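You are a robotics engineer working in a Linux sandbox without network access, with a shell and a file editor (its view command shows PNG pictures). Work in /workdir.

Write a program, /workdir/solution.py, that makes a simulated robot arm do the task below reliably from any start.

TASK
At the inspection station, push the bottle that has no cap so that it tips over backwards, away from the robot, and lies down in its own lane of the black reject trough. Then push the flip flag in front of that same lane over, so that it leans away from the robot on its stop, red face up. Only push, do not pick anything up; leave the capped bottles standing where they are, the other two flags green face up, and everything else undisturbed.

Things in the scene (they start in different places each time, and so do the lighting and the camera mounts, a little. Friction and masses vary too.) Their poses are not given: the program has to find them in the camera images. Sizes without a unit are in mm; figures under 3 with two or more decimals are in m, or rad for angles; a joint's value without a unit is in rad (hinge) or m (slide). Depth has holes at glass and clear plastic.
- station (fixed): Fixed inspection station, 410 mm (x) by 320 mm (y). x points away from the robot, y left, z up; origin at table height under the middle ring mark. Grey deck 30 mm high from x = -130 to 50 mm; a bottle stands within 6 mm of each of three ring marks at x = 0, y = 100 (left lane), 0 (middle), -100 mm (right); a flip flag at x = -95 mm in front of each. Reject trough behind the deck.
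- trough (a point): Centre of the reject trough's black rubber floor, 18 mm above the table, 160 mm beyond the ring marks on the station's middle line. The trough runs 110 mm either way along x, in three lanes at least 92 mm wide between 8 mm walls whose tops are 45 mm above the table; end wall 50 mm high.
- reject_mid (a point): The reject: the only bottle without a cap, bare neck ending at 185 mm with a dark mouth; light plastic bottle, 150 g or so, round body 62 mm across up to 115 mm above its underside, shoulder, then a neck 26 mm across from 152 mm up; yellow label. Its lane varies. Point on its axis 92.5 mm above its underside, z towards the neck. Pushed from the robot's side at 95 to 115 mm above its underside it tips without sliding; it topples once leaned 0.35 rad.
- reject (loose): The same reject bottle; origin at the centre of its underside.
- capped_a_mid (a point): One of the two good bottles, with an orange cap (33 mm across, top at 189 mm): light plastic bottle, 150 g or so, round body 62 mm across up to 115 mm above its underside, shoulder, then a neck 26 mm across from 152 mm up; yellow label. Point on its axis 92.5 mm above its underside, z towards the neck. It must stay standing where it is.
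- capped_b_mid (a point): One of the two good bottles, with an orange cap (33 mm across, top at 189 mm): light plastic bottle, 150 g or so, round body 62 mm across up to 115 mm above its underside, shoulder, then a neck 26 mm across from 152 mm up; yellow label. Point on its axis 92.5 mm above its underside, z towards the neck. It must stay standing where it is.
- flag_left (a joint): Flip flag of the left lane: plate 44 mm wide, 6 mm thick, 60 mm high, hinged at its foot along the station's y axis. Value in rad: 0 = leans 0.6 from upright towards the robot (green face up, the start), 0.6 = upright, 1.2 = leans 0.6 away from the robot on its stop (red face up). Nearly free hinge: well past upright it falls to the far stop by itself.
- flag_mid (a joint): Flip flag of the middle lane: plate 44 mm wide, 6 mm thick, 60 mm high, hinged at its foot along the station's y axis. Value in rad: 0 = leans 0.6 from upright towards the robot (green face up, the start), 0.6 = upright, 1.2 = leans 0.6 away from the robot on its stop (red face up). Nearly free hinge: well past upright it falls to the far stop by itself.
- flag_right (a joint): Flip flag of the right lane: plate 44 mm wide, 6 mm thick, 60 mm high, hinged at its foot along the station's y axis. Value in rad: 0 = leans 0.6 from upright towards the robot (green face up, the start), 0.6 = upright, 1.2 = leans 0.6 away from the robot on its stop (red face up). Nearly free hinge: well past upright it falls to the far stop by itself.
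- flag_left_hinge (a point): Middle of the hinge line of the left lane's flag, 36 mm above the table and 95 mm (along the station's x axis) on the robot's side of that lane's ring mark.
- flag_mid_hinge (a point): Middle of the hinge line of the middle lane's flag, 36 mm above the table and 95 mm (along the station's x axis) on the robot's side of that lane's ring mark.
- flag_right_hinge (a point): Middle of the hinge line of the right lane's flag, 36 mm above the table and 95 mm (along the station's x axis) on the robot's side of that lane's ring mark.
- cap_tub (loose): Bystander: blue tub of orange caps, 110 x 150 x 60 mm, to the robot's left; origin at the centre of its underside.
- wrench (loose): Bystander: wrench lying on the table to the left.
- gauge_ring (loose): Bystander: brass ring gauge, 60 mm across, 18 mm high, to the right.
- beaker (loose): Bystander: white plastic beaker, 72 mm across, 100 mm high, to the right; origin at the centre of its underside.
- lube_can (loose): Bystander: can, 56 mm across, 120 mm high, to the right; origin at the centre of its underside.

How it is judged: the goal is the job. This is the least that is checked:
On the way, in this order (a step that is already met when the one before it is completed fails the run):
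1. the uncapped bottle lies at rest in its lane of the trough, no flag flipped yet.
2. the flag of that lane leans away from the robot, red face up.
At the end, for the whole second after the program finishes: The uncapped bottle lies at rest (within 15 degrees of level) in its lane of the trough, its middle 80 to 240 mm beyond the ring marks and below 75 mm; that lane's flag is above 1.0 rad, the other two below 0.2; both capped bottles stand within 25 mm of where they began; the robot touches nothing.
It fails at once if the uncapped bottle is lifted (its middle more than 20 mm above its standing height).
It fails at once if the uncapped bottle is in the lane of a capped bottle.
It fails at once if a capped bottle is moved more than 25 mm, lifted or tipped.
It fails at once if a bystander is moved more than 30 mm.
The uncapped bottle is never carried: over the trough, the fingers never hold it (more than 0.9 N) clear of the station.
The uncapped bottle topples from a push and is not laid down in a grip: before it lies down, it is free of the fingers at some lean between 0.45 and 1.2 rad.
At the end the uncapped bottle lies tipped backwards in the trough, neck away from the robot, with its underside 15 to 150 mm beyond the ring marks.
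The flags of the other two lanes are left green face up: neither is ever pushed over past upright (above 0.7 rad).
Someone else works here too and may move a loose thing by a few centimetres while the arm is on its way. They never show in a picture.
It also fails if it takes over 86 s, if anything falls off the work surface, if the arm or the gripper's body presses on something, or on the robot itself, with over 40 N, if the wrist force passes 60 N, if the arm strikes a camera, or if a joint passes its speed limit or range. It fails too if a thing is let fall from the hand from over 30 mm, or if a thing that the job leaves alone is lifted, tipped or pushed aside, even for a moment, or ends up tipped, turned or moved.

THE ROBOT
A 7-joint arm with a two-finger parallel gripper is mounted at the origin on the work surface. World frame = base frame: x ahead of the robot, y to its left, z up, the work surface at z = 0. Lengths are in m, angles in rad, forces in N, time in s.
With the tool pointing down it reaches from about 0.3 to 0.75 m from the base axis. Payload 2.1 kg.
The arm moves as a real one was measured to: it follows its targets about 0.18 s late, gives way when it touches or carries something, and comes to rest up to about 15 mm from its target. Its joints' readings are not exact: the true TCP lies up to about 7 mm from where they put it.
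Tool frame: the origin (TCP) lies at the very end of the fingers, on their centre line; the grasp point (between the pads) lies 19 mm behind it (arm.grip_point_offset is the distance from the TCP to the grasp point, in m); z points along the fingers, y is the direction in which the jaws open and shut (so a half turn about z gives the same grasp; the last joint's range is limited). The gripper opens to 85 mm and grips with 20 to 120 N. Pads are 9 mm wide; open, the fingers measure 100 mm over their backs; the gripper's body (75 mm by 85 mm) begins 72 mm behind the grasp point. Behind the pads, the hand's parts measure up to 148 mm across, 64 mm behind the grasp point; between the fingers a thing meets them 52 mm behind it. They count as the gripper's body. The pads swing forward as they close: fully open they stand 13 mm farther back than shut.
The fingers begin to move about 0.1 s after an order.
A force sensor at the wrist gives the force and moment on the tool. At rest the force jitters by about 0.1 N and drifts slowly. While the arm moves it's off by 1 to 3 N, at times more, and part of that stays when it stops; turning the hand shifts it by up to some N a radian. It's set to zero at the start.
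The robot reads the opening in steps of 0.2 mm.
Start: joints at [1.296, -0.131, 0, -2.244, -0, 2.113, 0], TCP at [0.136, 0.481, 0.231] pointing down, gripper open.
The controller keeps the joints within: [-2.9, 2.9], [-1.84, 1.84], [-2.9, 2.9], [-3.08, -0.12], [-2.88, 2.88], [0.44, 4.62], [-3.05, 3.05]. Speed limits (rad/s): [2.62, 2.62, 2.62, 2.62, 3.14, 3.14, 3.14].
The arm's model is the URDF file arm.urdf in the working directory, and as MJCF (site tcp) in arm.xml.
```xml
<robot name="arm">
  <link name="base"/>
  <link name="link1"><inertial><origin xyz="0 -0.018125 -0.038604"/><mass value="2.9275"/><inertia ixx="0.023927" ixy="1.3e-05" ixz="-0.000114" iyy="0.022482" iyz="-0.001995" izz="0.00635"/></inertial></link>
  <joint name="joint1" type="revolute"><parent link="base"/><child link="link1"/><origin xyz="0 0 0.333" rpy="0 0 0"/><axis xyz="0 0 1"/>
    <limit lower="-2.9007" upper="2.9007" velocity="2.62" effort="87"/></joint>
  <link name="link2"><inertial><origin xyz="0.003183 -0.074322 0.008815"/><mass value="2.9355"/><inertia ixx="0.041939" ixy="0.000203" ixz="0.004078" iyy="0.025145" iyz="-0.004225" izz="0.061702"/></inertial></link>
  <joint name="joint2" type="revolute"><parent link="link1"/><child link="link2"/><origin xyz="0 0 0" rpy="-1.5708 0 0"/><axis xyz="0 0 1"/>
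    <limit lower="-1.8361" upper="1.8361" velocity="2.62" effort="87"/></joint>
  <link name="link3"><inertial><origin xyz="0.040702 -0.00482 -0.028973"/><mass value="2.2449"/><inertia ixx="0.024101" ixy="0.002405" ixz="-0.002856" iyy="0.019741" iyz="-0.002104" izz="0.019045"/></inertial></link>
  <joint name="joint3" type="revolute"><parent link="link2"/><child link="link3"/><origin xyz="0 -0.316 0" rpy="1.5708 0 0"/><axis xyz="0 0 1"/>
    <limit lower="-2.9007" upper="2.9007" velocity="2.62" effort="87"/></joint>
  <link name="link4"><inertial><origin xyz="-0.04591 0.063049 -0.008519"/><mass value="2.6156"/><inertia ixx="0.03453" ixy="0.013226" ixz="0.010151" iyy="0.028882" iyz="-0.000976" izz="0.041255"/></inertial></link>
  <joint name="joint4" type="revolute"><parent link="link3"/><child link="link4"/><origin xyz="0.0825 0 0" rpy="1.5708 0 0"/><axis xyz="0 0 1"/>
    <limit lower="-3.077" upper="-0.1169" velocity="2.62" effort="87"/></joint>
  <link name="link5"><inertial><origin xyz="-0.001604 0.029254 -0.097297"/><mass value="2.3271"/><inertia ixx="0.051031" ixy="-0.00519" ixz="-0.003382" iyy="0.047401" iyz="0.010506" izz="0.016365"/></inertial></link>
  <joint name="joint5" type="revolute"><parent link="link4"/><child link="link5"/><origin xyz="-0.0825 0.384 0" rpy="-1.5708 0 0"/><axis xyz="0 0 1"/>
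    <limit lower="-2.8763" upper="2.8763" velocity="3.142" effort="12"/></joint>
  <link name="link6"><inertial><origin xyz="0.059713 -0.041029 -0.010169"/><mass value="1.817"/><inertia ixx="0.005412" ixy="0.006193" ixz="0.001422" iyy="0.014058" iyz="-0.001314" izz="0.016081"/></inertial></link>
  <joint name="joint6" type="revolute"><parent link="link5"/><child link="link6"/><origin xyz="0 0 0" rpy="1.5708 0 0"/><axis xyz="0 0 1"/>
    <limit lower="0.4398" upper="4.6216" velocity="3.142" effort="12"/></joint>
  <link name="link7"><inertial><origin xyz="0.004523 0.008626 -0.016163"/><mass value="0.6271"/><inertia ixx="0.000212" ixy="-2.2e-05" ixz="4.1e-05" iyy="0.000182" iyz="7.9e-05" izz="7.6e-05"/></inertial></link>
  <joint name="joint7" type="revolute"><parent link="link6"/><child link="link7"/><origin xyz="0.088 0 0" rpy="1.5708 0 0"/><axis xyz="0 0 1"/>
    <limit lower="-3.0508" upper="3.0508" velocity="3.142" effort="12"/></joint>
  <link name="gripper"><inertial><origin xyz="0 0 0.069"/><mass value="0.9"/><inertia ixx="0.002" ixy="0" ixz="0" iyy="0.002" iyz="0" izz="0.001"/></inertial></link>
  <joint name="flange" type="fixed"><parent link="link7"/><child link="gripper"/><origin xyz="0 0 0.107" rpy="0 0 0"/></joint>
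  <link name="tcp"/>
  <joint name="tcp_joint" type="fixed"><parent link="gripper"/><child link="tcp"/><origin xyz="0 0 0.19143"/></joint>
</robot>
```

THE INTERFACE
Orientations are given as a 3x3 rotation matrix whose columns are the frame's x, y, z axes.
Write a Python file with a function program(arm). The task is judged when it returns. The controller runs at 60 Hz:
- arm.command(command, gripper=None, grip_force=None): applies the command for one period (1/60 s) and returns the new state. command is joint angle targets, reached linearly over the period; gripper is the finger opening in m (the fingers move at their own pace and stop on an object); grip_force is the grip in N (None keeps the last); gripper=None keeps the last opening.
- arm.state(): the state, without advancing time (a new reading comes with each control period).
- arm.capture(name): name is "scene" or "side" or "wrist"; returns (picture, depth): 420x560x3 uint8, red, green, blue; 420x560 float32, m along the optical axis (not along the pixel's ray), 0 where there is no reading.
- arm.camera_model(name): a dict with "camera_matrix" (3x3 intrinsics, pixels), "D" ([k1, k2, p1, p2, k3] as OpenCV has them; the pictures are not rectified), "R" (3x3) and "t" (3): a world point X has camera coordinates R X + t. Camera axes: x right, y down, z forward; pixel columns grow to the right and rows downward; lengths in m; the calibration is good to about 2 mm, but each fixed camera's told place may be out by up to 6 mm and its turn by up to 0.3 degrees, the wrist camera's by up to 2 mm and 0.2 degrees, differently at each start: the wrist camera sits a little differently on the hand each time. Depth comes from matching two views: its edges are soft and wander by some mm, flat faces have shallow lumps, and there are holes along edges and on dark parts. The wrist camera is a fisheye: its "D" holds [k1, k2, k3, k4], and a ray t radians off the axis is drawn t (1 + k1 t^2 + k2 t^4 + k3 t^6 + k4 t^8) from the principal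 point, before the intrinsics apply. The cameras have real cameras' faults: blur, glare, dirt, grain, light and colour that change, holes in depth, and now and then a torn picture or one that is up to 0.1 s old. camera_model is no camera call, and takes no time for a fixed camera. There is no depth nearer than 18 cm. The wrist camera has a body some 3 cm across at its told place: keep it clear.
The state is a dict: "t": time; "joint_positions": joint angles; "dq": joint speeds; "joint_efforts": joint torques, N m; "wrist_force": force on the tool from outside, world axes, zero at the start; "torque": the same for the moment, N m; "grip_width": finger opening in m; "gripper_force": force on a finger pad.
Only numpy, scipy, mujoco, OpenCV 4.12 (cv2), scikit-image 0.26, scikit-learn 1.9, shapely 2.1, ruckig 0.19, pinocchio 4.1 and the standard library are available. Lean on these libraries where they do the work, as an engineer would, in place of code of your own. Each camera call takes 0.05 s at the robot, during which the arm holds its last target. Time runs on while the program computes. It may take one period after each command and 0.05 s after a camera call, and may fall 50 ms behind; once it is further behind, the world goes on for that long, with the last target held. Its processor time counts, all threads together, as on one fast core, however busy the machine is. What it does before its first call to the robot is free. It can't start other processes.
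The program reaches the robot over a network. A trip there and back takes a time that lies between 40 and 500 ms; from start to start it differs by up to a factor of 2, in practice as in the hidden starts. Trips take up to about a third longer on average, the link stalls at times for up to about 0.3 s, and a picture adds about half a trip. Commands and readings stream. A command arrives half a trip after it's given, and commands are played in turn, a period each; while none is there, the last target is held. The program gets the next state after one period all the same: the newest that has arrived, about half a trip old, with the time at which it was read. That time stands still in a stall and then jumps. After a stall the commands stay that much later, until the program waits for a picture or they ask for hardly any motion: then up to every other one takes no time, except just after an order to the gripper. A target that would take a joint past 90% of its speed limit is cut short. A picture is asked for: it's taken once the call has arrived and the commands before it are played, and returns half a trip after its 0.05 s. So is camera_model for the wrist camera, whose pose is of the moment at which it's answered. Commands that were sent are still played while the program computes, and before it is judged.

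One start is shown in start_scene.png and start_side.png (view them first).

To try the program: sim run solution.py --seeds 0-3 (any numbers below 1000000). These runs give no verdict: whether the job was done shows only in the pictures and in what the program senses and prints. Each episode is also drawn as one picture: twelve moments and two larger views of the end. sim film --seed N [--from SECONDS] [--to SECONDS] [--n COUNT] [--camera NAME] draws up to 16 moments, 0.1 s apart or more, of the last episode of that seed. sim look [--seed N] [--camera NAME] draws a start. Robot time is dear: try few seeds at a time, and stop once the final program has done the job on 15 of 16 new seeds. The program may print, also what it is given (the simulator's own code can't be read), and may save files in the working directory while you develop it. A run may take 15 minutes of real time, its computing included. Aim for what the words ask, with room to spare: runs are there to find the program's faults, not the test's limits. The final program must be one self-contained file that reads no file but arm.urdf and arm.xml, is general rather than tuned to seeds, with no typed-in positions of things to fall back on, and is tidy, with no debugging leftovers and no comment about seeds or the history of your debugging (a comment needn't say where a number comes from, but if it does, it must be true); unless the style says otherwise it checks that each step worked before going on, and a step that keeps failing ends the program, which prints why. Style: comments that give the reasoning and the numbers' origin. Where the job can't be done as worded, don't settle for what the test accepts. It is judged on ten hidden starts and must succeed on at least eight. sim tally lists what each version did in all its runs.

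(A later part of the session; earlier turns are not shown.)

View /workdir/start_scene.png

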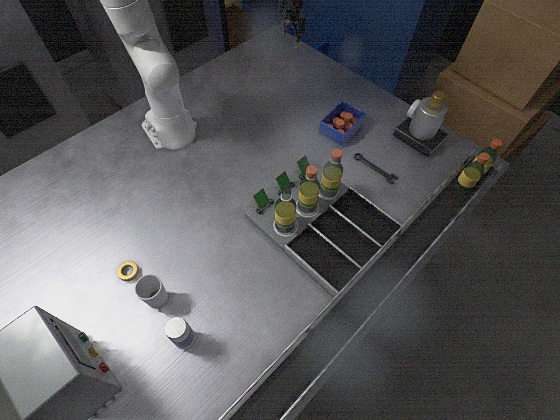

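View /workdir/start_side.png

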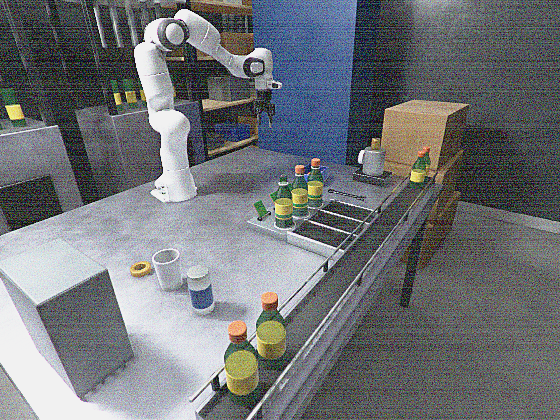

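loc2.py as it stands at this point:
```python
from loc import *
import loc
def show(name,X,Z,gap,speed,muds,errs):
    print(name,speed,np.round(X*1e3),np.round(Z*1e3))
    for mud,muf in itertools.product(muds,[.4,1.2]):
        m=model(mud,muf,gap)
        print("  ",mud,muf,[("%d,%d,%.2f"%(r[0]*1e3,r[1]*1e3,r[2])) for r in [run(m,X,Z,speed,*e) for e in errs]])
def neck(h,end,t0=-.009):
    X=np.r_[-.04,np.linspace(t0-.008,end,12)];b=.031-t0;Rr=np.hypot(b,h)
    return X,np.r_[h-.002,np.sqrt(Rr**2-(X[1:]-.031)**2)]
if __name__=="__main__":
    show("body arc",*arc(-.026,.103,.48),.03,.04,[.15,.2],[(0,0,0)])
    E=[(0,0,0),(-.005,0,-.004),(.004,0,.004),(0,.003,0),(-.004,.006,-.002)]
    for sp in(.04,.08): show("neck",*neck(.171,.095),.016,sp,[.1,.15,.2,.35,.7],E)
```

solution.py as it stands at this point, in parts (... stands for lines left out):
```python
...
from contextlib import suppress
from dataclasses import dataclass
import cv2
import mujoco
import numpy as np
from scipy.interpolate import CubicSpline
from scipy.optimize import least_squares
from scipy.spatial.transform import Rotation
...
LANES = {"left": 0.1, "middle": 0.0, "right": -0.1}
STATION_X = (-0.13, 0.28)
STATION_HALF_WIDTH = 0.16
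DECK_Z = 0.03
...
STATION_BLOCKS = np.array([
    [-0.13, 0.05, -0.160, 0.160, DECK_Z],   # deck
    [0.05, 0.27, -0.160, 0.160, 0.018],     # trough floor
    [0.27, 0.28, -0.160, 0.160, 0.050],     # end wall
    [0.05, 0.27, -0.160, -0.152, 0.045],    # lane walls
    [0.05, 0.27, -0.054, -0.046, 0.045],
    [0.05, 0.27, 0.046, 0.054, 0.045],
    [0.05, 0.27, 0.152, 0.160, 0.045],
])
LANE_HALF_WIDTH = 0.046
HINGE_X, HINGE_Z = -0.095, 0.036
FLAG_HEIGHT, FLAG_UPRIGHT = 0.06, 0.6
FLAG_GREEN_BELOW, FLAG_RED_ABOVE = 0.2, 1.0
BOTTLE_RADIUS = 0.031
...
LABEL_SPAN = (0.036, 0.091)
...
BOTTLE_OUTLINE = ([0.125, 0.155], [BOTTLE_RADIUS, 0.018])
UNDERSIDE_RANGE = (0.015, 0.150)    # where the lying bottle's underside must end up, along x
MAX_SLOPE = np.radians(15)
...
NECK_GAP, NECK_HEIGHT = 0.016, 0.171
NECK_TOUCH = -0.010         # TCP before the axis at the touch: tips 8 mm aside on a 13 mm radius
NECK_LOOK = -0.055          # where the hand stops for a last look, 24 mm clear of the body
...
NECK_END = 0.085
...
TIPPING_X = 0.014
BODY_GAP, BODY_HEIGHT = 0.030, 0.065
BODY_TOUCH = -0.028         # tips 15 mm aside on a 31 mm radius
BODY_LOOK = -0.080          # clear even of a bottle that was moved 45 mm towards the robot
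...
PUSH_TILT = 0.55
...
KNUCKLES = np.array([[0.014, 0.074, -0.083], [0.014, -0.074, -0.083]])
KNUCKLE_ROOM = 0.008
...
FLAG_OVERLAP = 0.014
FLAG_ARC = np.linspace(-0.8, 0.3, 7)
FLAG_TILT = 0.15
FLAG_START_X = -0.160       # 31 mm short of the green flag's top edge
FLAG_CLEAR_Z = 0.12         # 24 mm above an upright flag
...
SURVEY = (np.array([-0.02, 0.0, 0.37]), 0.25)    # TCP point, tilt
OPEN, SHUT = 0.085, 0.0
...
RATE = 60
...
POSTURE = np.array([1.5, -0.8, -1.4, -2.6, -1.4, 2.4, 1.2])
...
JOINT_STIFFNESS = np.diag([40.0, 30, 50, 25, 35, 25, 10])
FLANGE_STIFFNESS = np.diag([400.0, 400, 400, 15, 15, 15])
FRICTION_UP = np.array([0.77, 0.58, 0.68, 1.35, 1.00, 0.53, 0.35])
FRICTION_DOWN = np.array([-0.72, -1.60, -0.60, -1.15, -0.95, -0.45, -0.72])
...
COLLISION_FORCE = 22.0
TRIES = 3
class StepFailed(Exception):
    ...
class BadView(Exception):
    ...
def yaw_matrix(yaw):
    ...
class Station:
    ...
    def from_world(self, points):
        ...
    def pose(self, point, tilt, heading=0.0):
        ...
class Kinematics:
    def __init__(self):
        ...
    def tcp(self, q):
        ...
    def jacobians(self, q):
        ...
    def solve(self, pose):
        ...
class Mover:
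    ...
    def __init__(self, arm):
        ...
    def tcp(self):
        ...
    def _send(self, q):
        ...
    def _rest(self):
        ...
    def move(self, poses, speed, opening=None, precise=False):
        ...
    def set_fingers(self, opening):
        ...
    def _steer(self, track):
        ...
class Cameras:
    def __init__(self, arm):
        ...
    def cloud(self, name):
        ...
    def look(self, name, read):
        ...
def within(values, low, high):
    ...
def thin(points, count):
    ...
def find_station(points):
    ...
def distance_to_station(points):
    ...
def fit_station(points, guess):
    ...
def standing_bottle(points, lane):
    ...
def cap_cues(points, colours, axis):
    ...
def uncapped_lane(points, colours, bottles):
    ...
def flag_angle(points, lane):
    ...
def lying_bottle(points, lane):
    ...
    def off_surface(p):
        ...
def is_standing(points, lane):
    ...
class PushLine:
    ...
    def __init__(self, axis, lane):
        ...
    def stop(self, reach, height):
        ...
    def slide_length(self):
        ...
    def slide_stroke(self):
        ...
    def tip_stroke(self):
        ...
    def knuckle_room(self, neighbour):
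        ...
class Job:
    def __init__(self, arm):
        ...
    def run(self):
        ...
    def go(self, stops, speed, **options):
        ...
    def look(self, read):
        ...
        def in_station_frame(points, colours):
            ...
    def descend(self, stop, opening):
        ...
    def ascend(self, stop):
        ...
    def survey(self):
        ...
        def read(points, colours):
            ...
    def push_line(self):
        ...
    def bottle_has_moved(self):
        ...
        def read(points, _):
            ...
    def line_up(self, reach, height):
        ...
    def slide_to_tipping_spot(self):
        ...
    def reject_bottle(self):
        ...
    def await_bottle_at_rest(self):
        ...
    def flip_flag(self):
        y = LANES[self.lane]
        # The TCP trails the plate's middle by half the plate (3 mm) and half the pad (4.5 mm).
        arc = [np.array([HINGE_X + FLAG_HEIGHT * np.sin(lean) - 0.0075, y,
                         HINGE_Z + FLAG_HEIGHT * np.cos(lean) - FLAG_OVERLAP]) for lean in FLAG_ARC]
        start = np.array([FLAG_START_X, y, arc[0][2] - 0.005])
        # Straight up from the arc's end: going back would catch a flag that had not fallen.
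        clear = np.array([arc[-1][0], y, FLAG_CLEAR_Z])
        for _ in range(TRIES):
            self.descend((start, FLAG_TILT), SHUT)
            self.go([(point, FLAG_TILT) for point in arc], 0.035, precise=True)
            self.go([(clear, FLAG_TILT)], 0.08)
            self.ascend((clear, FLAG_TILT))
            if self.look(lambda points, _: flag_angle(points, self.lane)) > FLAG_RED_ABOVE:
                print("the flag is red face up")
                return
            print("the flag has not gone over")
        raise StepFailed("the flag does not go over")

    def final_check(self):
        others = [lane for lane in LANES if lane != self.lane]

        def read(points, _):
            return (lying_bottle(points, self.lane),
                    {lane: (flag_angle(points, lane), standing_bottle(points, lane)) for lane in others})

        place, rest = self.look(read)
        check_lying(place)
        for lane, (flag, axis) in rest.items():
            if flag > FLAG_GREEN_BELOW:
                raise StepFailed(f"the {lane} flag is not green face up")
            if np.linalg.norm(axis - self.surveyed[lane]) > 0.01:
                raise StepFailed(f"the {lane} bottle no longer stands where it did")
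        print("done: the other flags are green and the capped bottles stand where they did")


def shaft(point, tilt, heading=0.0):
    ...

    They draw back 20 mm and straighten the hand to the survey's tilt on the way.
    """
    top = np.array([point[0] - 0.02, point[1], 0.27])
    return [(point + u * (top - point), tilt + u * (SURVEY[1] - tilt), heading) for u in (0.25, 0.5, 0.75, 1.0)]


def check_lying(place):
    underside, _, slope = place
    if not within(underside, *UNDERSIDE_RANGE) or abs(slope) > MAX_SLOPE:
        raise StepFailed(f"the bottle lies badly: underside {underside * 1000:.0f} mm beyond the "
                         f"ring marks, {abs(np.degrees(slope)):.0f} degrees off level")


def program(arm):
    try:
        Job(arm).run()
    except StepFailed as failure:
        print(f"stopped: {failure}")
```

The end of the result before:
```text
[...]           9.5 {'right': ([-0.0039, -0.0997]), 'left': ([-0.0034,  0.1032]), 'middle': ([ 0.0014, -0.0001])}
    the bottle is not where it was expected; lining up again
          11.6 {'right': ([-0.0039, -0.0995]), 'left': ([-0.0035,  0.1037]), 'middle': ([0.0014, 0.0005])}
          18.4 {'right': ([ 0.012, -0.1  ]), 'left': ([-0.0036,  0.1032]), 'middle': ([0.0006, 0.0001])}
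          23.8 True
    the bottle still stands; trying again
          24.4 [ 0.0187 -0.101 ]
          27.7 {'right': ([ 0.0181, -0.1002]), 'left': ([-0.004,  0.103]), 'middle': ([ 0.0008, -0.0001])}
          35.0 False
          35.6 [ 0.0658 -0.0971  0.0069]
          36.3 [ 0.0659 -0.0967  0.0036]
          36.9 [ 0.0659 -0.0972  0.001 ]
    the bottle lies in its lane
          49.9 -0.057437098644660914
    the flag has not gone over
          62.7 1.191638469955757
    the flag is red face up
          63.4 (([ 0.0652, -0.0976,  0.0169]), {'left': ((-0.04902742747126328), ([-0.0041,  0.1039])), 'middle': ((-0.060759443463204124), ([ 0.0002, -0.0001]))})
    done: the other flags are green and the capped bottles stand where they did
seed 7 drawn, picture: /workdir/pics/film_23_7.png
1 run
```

```bash
cd /workdir; python - <<'E'
s=open("solution.py").read()
def rep(a,b):
    global s
    assert a in s,a
    s=s.replace(a,b)
rep('''        print("done: the other flags are green and the capped bottles stand where they did")''','''        print(f"done: the bottle lies with {describe(place)}; the rest of the station is as it was")''')
rep('''            if self.look(lambda points, _: flag_angle(points, self.lane)) > FLAG_RED_ABOVE:
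                print("the flag is red face up")''','''            angle = self.look(lambda points, _: flag_angle(points, self.lane))
            if angle > FLAG_RED_ABOVE:
                print(f"the flag is red face up, at {angle:.2f} rad")''')
a=s.index("def check_lying");b=s.index("def program")
s=s[:a]+'''def describe(place):
    underside, _, slope = place
    return (f"its underside {underside * 1000:.0f} mm beyond the ring marks, "
            f"{abs(np.degrees(slope)):.0f} degrees off level")


def check_lying(place):
    underside, _, slope = place
    if not within(underside, *UNDERSIDE_RANGE) or abs(slope) > MAX_SLOPE:
        raise StepFailed(f"the bottle lies badly, with {describe(place)}")


'''+s[b:]
open("solution.py","w").write(s)
E
sim run solution.py --seeds 100-103
```

```text
seed 100: ran (41.31 s, 0.82 s of it while the program computed)
  peaks (forces smoothed over 0.04 s; joint_speed as a share of its limit): {'wrist_N': 1.47, 'joint_speed': 0.29}
  printed:
    the uncapped bottle is in the middle lane
    the bottle lies in its lane
    the flag is red face up, at 1.18 rad
    done: the bottle lies with its underside 38 mm beyond the ring marks, 9 degrees off level; the rest of the station is as it was
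seed 101: ran (40.58 s, 0.64 s of it while the program computed)
  peaks (forces smoothed over 0.04 s; joint_speed as a share of its limit): {'wrist_N': 1.34, 'joint_speed': 0.31}
  printed:
    the uncapped bottle is in the right lane
    the bottle lies in its lane
    the flag is red face up, at 1.18 rad
    done: the bottle lies with its underside 35 mm beyond the ring marks, 7 degrees off level; the rest of the station is as it was
seed 102: ran (44.76 s, 0.84 s of it while the program computed)
  peaks (forces smoothed over 0.04 s; joint_speed as a share of its limit): {'wrist_N': 1.35, 'joint_speed': 0.29}
  printed:
    the uncapped bottle is in the middle lane
    the bottle lies in its lane
    the flag is red face up, at 1.18 rad
    done: the bottle lies with its underside 35 mm beyond the ring marks, 7 degrees off level; the rest of the station is as it was
seed 103: ran (44.73 s, 0.84 s of it while the program computed)
  peaks (forces smoothed over 0.04 s; joint_speed as a share of its limit): {'wrist_N': 1.46, 'joint_speed': 0.34}
  printed:
    the uncapped bottle is in the left lane
    the bottle lies in its lane
    the flag is red face up, at 1.20 rad
    done: the bottle lies with its underside 71 mm beyond the ring marks, 0 degrees off level; the rest of the station is as it was
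seed 100 drawn, picture: /workdir/pics/film_27_100.png
seed 101 drawn, picture: /workdir/pics/film_27_101.png
seed 102 drawn, picture: /workdir/pics/film_27_102.png
seed 103 drawn, picture: /workdir/pics/film_27_103.png
4 run
```

```bash
cd /workdir; sim run solution.py --seeds 104-109 | grep -v "lies in its lane"
```

```text
seed 104: ran (40.26 s, 0.63 s of it while the program computed)
  peaks (forces smoothed over 0.04 s; joint_speed as a share of its limit): {'wrist_N': 1.52, 'joint_speed': 0.3}
  printed:
    the uncapped bottle is in the middle lane
    the flag is red face up, at 1.18 rad
    done: the bottle lies with its underside 38 mm beyond the ring marks, 7 degrees off level; the rest of the station is as it was
seed 105: ran (46.23 s, 0.7 s of it while the program computed)
  peaks (forces smoothed over 0.04 s; joint_speed as a share of its limit): {'wrist_N': 1.4, 'joint_speed': 0.3}
  printed:
    the uncapped bottle is in the right lane
    the flag is red face up, at 1.18 rad
    done: the bottle lies with its underside 40 mm beyond the ring marks, 6 degrees off level; the rest of the station is as it was
seed 106: ran (38.82 s, 0.76 s of it while the program computed)
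  peaks (forces smoothed over 0.04 s; joint_speed as a share of its limit): {'wrist_N': 1.45, 'joint_speed': 0.3}
  printed:
    the uncapped bottle is in the middle lane
    the flag is red face up, at 1.19 rad
    done: the bottle lies with its underside 36 mm beyond the ring marks, 7 degrees off level; the rest of the station is as it was
seed 107: ran (42.84 s, 0.61 s of it while the program computed)
  peaks (forces smoothed over 0.04 s; joint_speed as a share of its limit): {'wrist_N': 1.43, 'joint_speed': 0.38}
  printed:
    the uncapped bottle is in the left lane
    the flag is red face up, at 1.20 rad
    done: the bottle lies with its underside 37 mm beyond the ring marks, 7 degrees off level; the rest of the station is as it was
seed 108: ran (42.27 s, 0.43 s of it while the program computed)
  peaks (forces smoothed over 0.04 s; joint_speed as a share of its limit): {'wrist_N': 1.57, 'joint_speed': 0.43}
  printed:
    the uncapped bottle is in the left lane
    the flag is red face up, at 1.19 rad
    done: the bottle lies with its underside 40 mm beyond the ring marks, 5 degrees off level; the rest of the station is as it was
seed 109: ran (39.7 s, 0.54 s of it while the program computed)
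  peaks (forces smoothed over 0.04 s; joint_speed as a share of its limit): {'wrist_N': 1.71, 'joint_speed': 0.45}
  printed:
    the uncapped bottle is in the left lane
    the flag is red face up, at 1.19 rad
    done: the bottle lies with its underside 40 mm beyond the ring marks, 7 degrees off level; the rest of the station is as it was
seed 104 drawn, picture: /workdir/pics/film_33_104.png
seed 105 drawn, picture: /workdir/pics/film_33_105.png
seed 106 drawn, picture: /workdir/pics/film_33_106.png
seed 107 drawn, picture: /workdir/pics/film_33_107.png
seed 108 drawn, picture: /workdir/pics/film_33_108.png
seed 109 drawn, picture: /workdir/pics/film_33_109.png
6 run
```

```bash
cd /workdir; sim run solution.py --seeds 110-115 | grep -v "lies in its lane"
cat > m.py <<'E'
import cv2,glob,numpy as np
for n,rng in enumerate([range(100,108),range(108,116)]):
    T=[]
    for s in rng:
        im=cv2.imread(glob.glob(f"pics/film_*_{s}.png")[0])
        t=np.hstack([im[0:225,0:300],im[450:675,900:1200],cv2.resize(im[735:960,150:450],(300,225))]);cv2.putText(t,str(s),(605,20),0,.7,(0,0,255),2);T.append(t)
    cv2.imwrite(f"data/m{n}.png",np.vstack([np.hstack(T[i:i+2]) for i in range(0,8,2)]))
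E
python m.py; sim tally solution.py
```

View /workdir/data/m0.png

View /workdir/data/m1.png

```text
seed 110: ran (44.76 s, 0.57 s of it while the program computed)
  peaks (forces smoothed over 0.04 s; joint_speed as a share of its limit): {'wrist_N': 1.41, 'joint_speed': 0.31}
  printed:
    the uncapped bottle is in the middle lane
    the flag is red face up, at 1.19 rad
    done: the bottle lies with its underside 35 mm beyond the ring marks, 7 degrees off level; the rest of the station is as it was
seed 111: ran (41.47 s, 0.62 s of it while the program computed)
  peaks (forces smoothed over 0.04 s; joint_speed as a share of its limit): {'wrist_N': 1.29, 'joint_speed': 0.29}
  printed:
    the uncapped bottle is in the right lane
    the flag is red face up, at 1.19 rad
    done: the bottle lies with its underside 38 mm beyond the ring marks, 6 degrees off level; the rest of the station is as it was
seed 112: ran (43.65 s, 0.69 s of it while the program computed)
  peaks (forces smoothed over 0.04 s; joint_speed as a share of its limit): {'wrist_N': 1.52, 'joint_speed': 0.29}
  printed:
    the uncapped bottle is in the middle lane
    the flag is red face up, at 1.18 rad
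    done: the bottle lies with its underside 70 mm beyond the ring marks, 1 degrees off level; the rest of the station is as it was
seed 113: ran (44.98 s, 0.7 s of it while the program computed)
  peaks (forces smoothed over 0.04 s; joint_speed as a share of its limit): {'wrist_N': 1.28, 'joint_speed': 0.28}
  printed:
    the uncapped bottle is in the right lane
    the flag is red face up, at 1.19 rad
    done: the bottle lies with its underside 35 mm beyond the ring marks, 8 degrees off level; the rest of the station is as it was
seed 114: ran (41.68 s, 0.48 s of it while the program computed)
  peaks (forces smoothed over 0.04 s; joint_speed as a share of its limit): {'wrist_N': 1.37, 'joint_speed': 0.3}
  printed:
    the uncapped bottle is in the middle lane
    the flag is red face up, at 1.20 rad
    done: the bottle lies with its underside 66 mm beyond the ring marks, 12 degrees off level; the rest of the station is as it was
seed 115: ran (42.66 s, 0.45 s of it while the program computed)
  peaks (forces smoothed over 0.04 s; joint_speed as a share of its limit): {'wrist_N': 1.34, 'joint_speed': 0.3}
  printed:
    the uncapped bottle is in the right lane
    the flag is red face up, at 1.19 rad
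    done: the bottle lies with its underside 62 mm beyond the ring marks, 13 degrees off level; the rest of the station is as it was
seed 110 drawn, picture: /workdir/pics/film_39_110.png
seed 111 drawn, picture: /workdir/pics/film_39_111.png
seed 112 drawn, picture: /workdir/pics/film_39_112.png
seed 113 drawn, picture: /workdir/pics/film_39_113.png
seed 114 drawn, picture: /workdir/pics/film_39_114.png
seed 115 drawn, picture: /workdir/pics/film_39_115.png
6 run
version 1, cap.py: 6 runs, on seeds 0-5; peak wrist force 0 N, highest fall 0 mm, largest shift of a thing to be left alone 0 mm
version 2, cap2.py: 2 runs, on seeds 0,4; peak wrist force 0 N, highest fall 0 mm, largest shift of a thing to be left alone 0 mm
version 3, cap2.py: 2 runs, on seeds 0,4; peak wrist force 1 N, highest fall 0 mm, largest shift of a thing to be left alone 0 mm
version 4, dev.py: 1 runs, on seeds 0; peak wrist force 1 N, highest fall 0 mm, largest shift of a thing to be left alone 0 mm
version 5, dev.py: 1 runs, on seeds 0; peak wrist force 2 N, highest fall 0 mm, largest shift of a thing to be left alone 0 mm
version 6, dev.py: 6 runs, on seeds 0-3,5-6; peak wrist force 4 N, highest fall 12 mm, largest shift of a thing to be left alone 0 mm
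version 7, exp.py: 1 runs, on seeds 3; peak wrist force 1 N, highest fall 0 mm, largest shift of a thing to be left alone 0 mm
version 8, dev.py: 3 runs, on seeds 2-3,5; peak wrist force 2 N, highest fall 2 mm, largest shift of a thing to be left alone 0 mm
version 9, exp.py: 1 runs, on seeds 7; peak wrist force 1 N, highest fall 12 mm, largest shift of a thing to be left alone 0 mm
version 10, solution.py as it stands: 16 runs, on seeds 100-115; peak wrist force 2 N, highest fall 12 mm, largest shift of a thing to be left alone 0 mm
```

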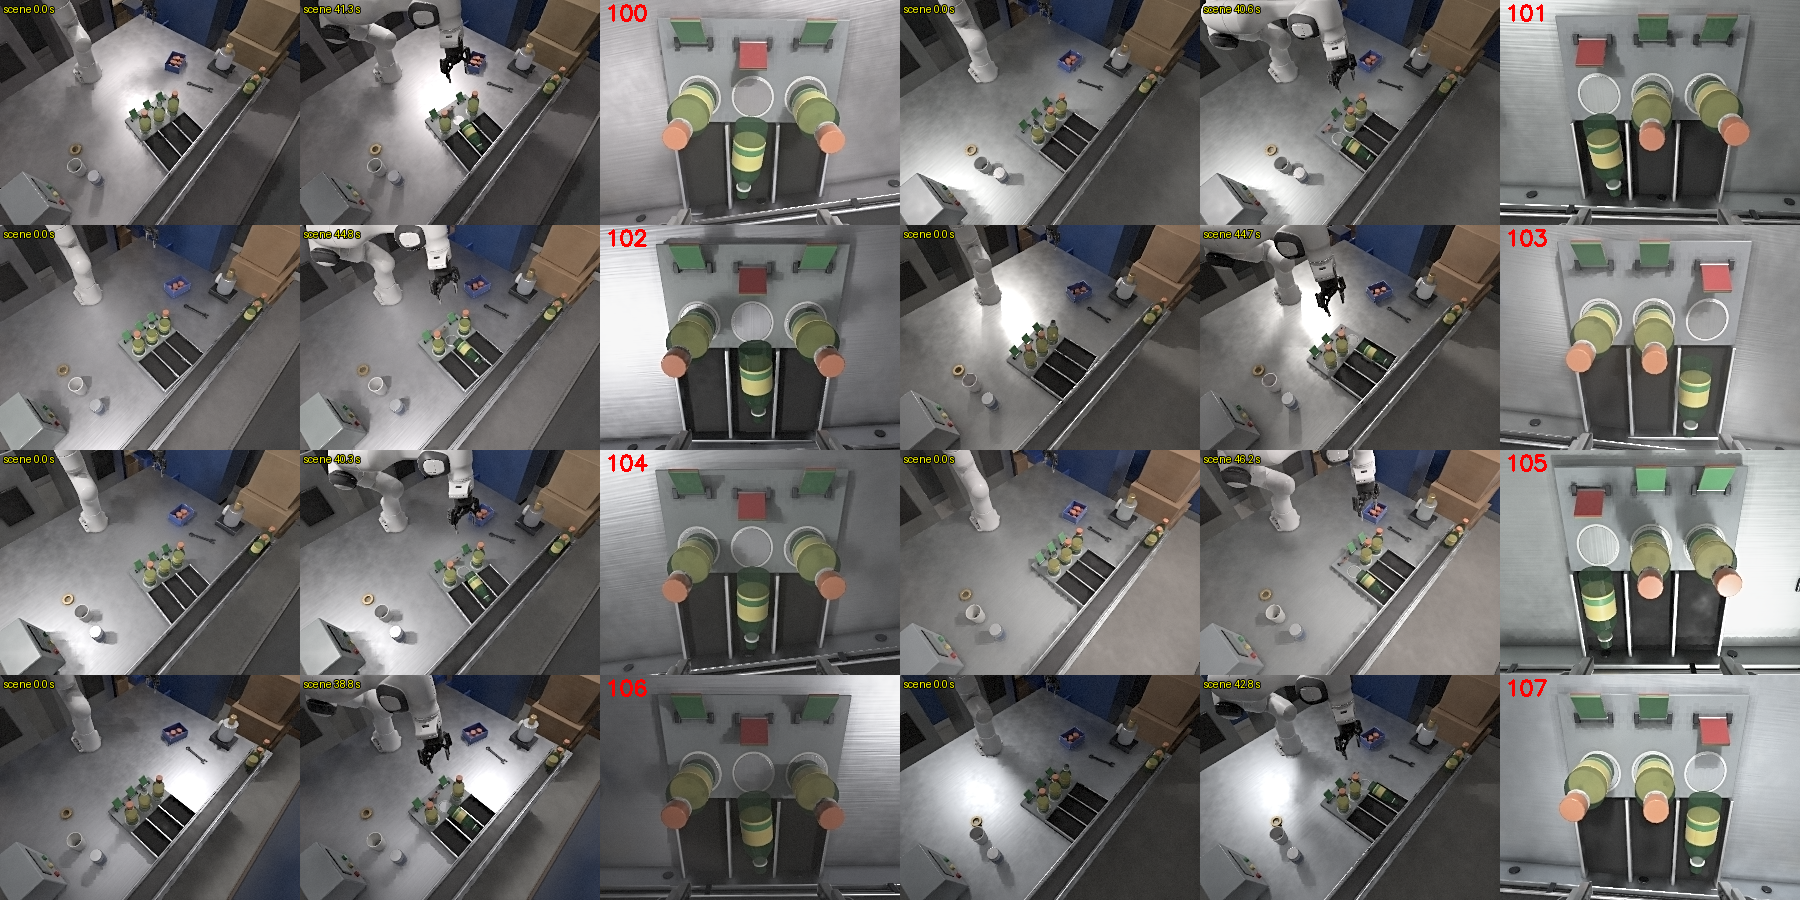

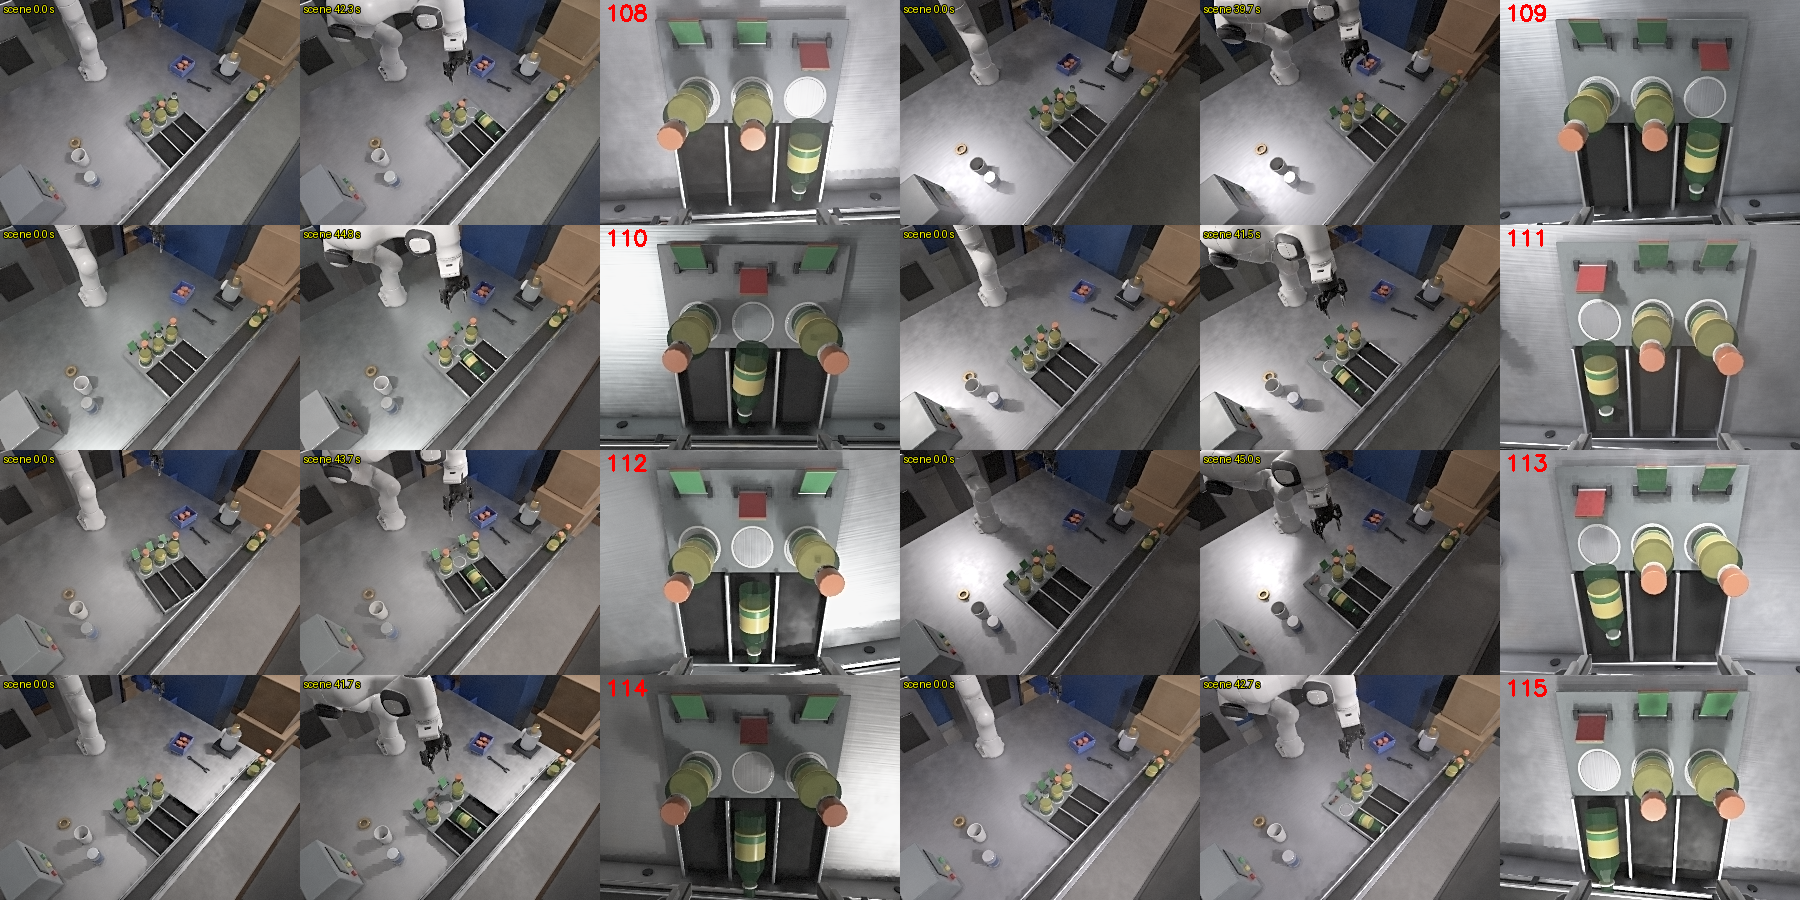

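View /workdir/pics/film_39_115.png

```bash
cd /workdir; cat > loc5.py <<'E'
from loc2 import *
from multiprocessing import Pool
def path(h):
    X=np.r_[-.055,np.linspace(-.025,.085,7)];R=np.hypot(.044,h);return X,np.r_[h-.002,np.sqrt(R**2-(X[1:]-.031)**2)]
def f(a):
    h,sp,bx,mud=a;X,Z=path(h)
    return [round(run(model(mud,muf,.016),X,Z,sp,ey=ey,bx=bx)[0]*1e3) for muf in(.3,1.) for ey in(0,.002)]
if __name__=="__main__":
  M=(.11,.13,.15,.18,.22,.35)
  with Pool(4) as p:
    for h,sp,bx in itertools.product((.173,),(.06,.1,.15,.2),(.008,.012)):
        print(h,sp,bx,dict(zip(M,p.map(f,[(h,sp,bx,m) for m in M]))))
E
python loc5.py
```

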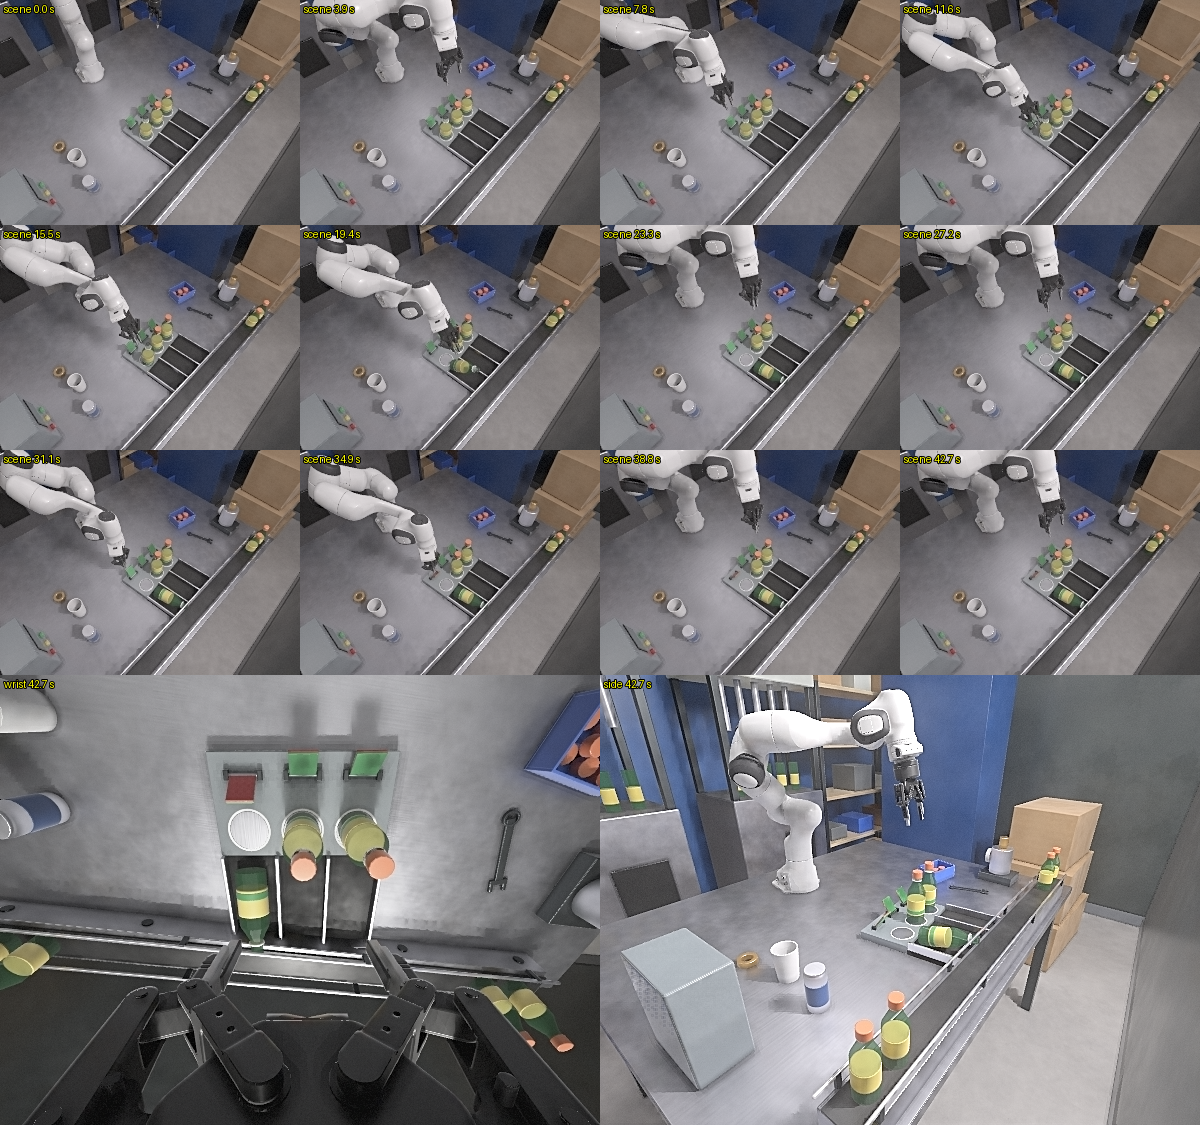

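```text
0.173 0.06 0.008 {0.11: [77, 77, 77, 77], 0.13: [75, 75, 75, 76], 0.15: [23, 74, 21, 24], 0.18: [23, 28, 24, 29], 0.22: [32, 34, 31, 36], 0.35: [43, 43, 43, 47]}
0.173 0.06 0.012 {0.11: [77, 77, 77, 78], 0.13: [75, 75, 76, 76], 0.15: [28, 73, 24, 28], 0.18: [28, 32, 29, 33], 0.22: [35, 38, 36, 40], 0.35: [47, 48, 48, 51]}
0.173 0.1 0.008 {0.11: [79, 77, 78, 78], 0.13: [24, 76, 78, 89], 0.15: [19, 24, 20, 20], 0.18: [24, 26, 25, 28], 0.22: [32, 33, 32, 35], 0.35: [43, 43, 43, 46]}
0.173 0.1 0.012 {0.11: [78, 77, 78, 77], 0.13: [78, 77, 77, 81], 0.15: [23, 26, 24, 25], 0.18: [29, 30, 29, 32], 0.22: [36, 37, 36, 37], 0.35: [47, 47, 48, 50]}
0.173 0.15 0.008 {0.11: [88, 81, 87, 88], 0.13: [15, 18, 17, 20], 0.15: [18, 20, 19, 23], 0.18: [25, 26, 25, 30], 0.22: [32, 33, 32, 37], 0.35: [43, 44, 44, 47]}
0.173 0.15 0.012 {0.11: [83, 84, 84, 87], 0.13: [21, 24, 22, 24], 0.15: [24, 25, 24, 28], 0.18: [30, 31, 30, 34], 0.22: [36, 40, 37, 41], 0.35: [48, 48, 48, 51]}
0.173 0.2 0.008 {0.11: [18, 16, 92, 21], 0.13: [16, 17, 22, 22], 0.15: [21, 20, 23, 25], 0.18: [26, 27, 28, 32], 0.22: [33, 34, 34, 38], 0.35: [43, 44, 44, 47]}
0.173 0.2 0.012 {0.11: [21, 21, 89, 74], 0.13: [21, 22, 26, 27], 0.15: [25, 26, 27, 30], 0.18: [32, 31, 32, 35], 0.22: [37, 38, 37, 42], 0.35: [48, 48, 48, 51]}
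```

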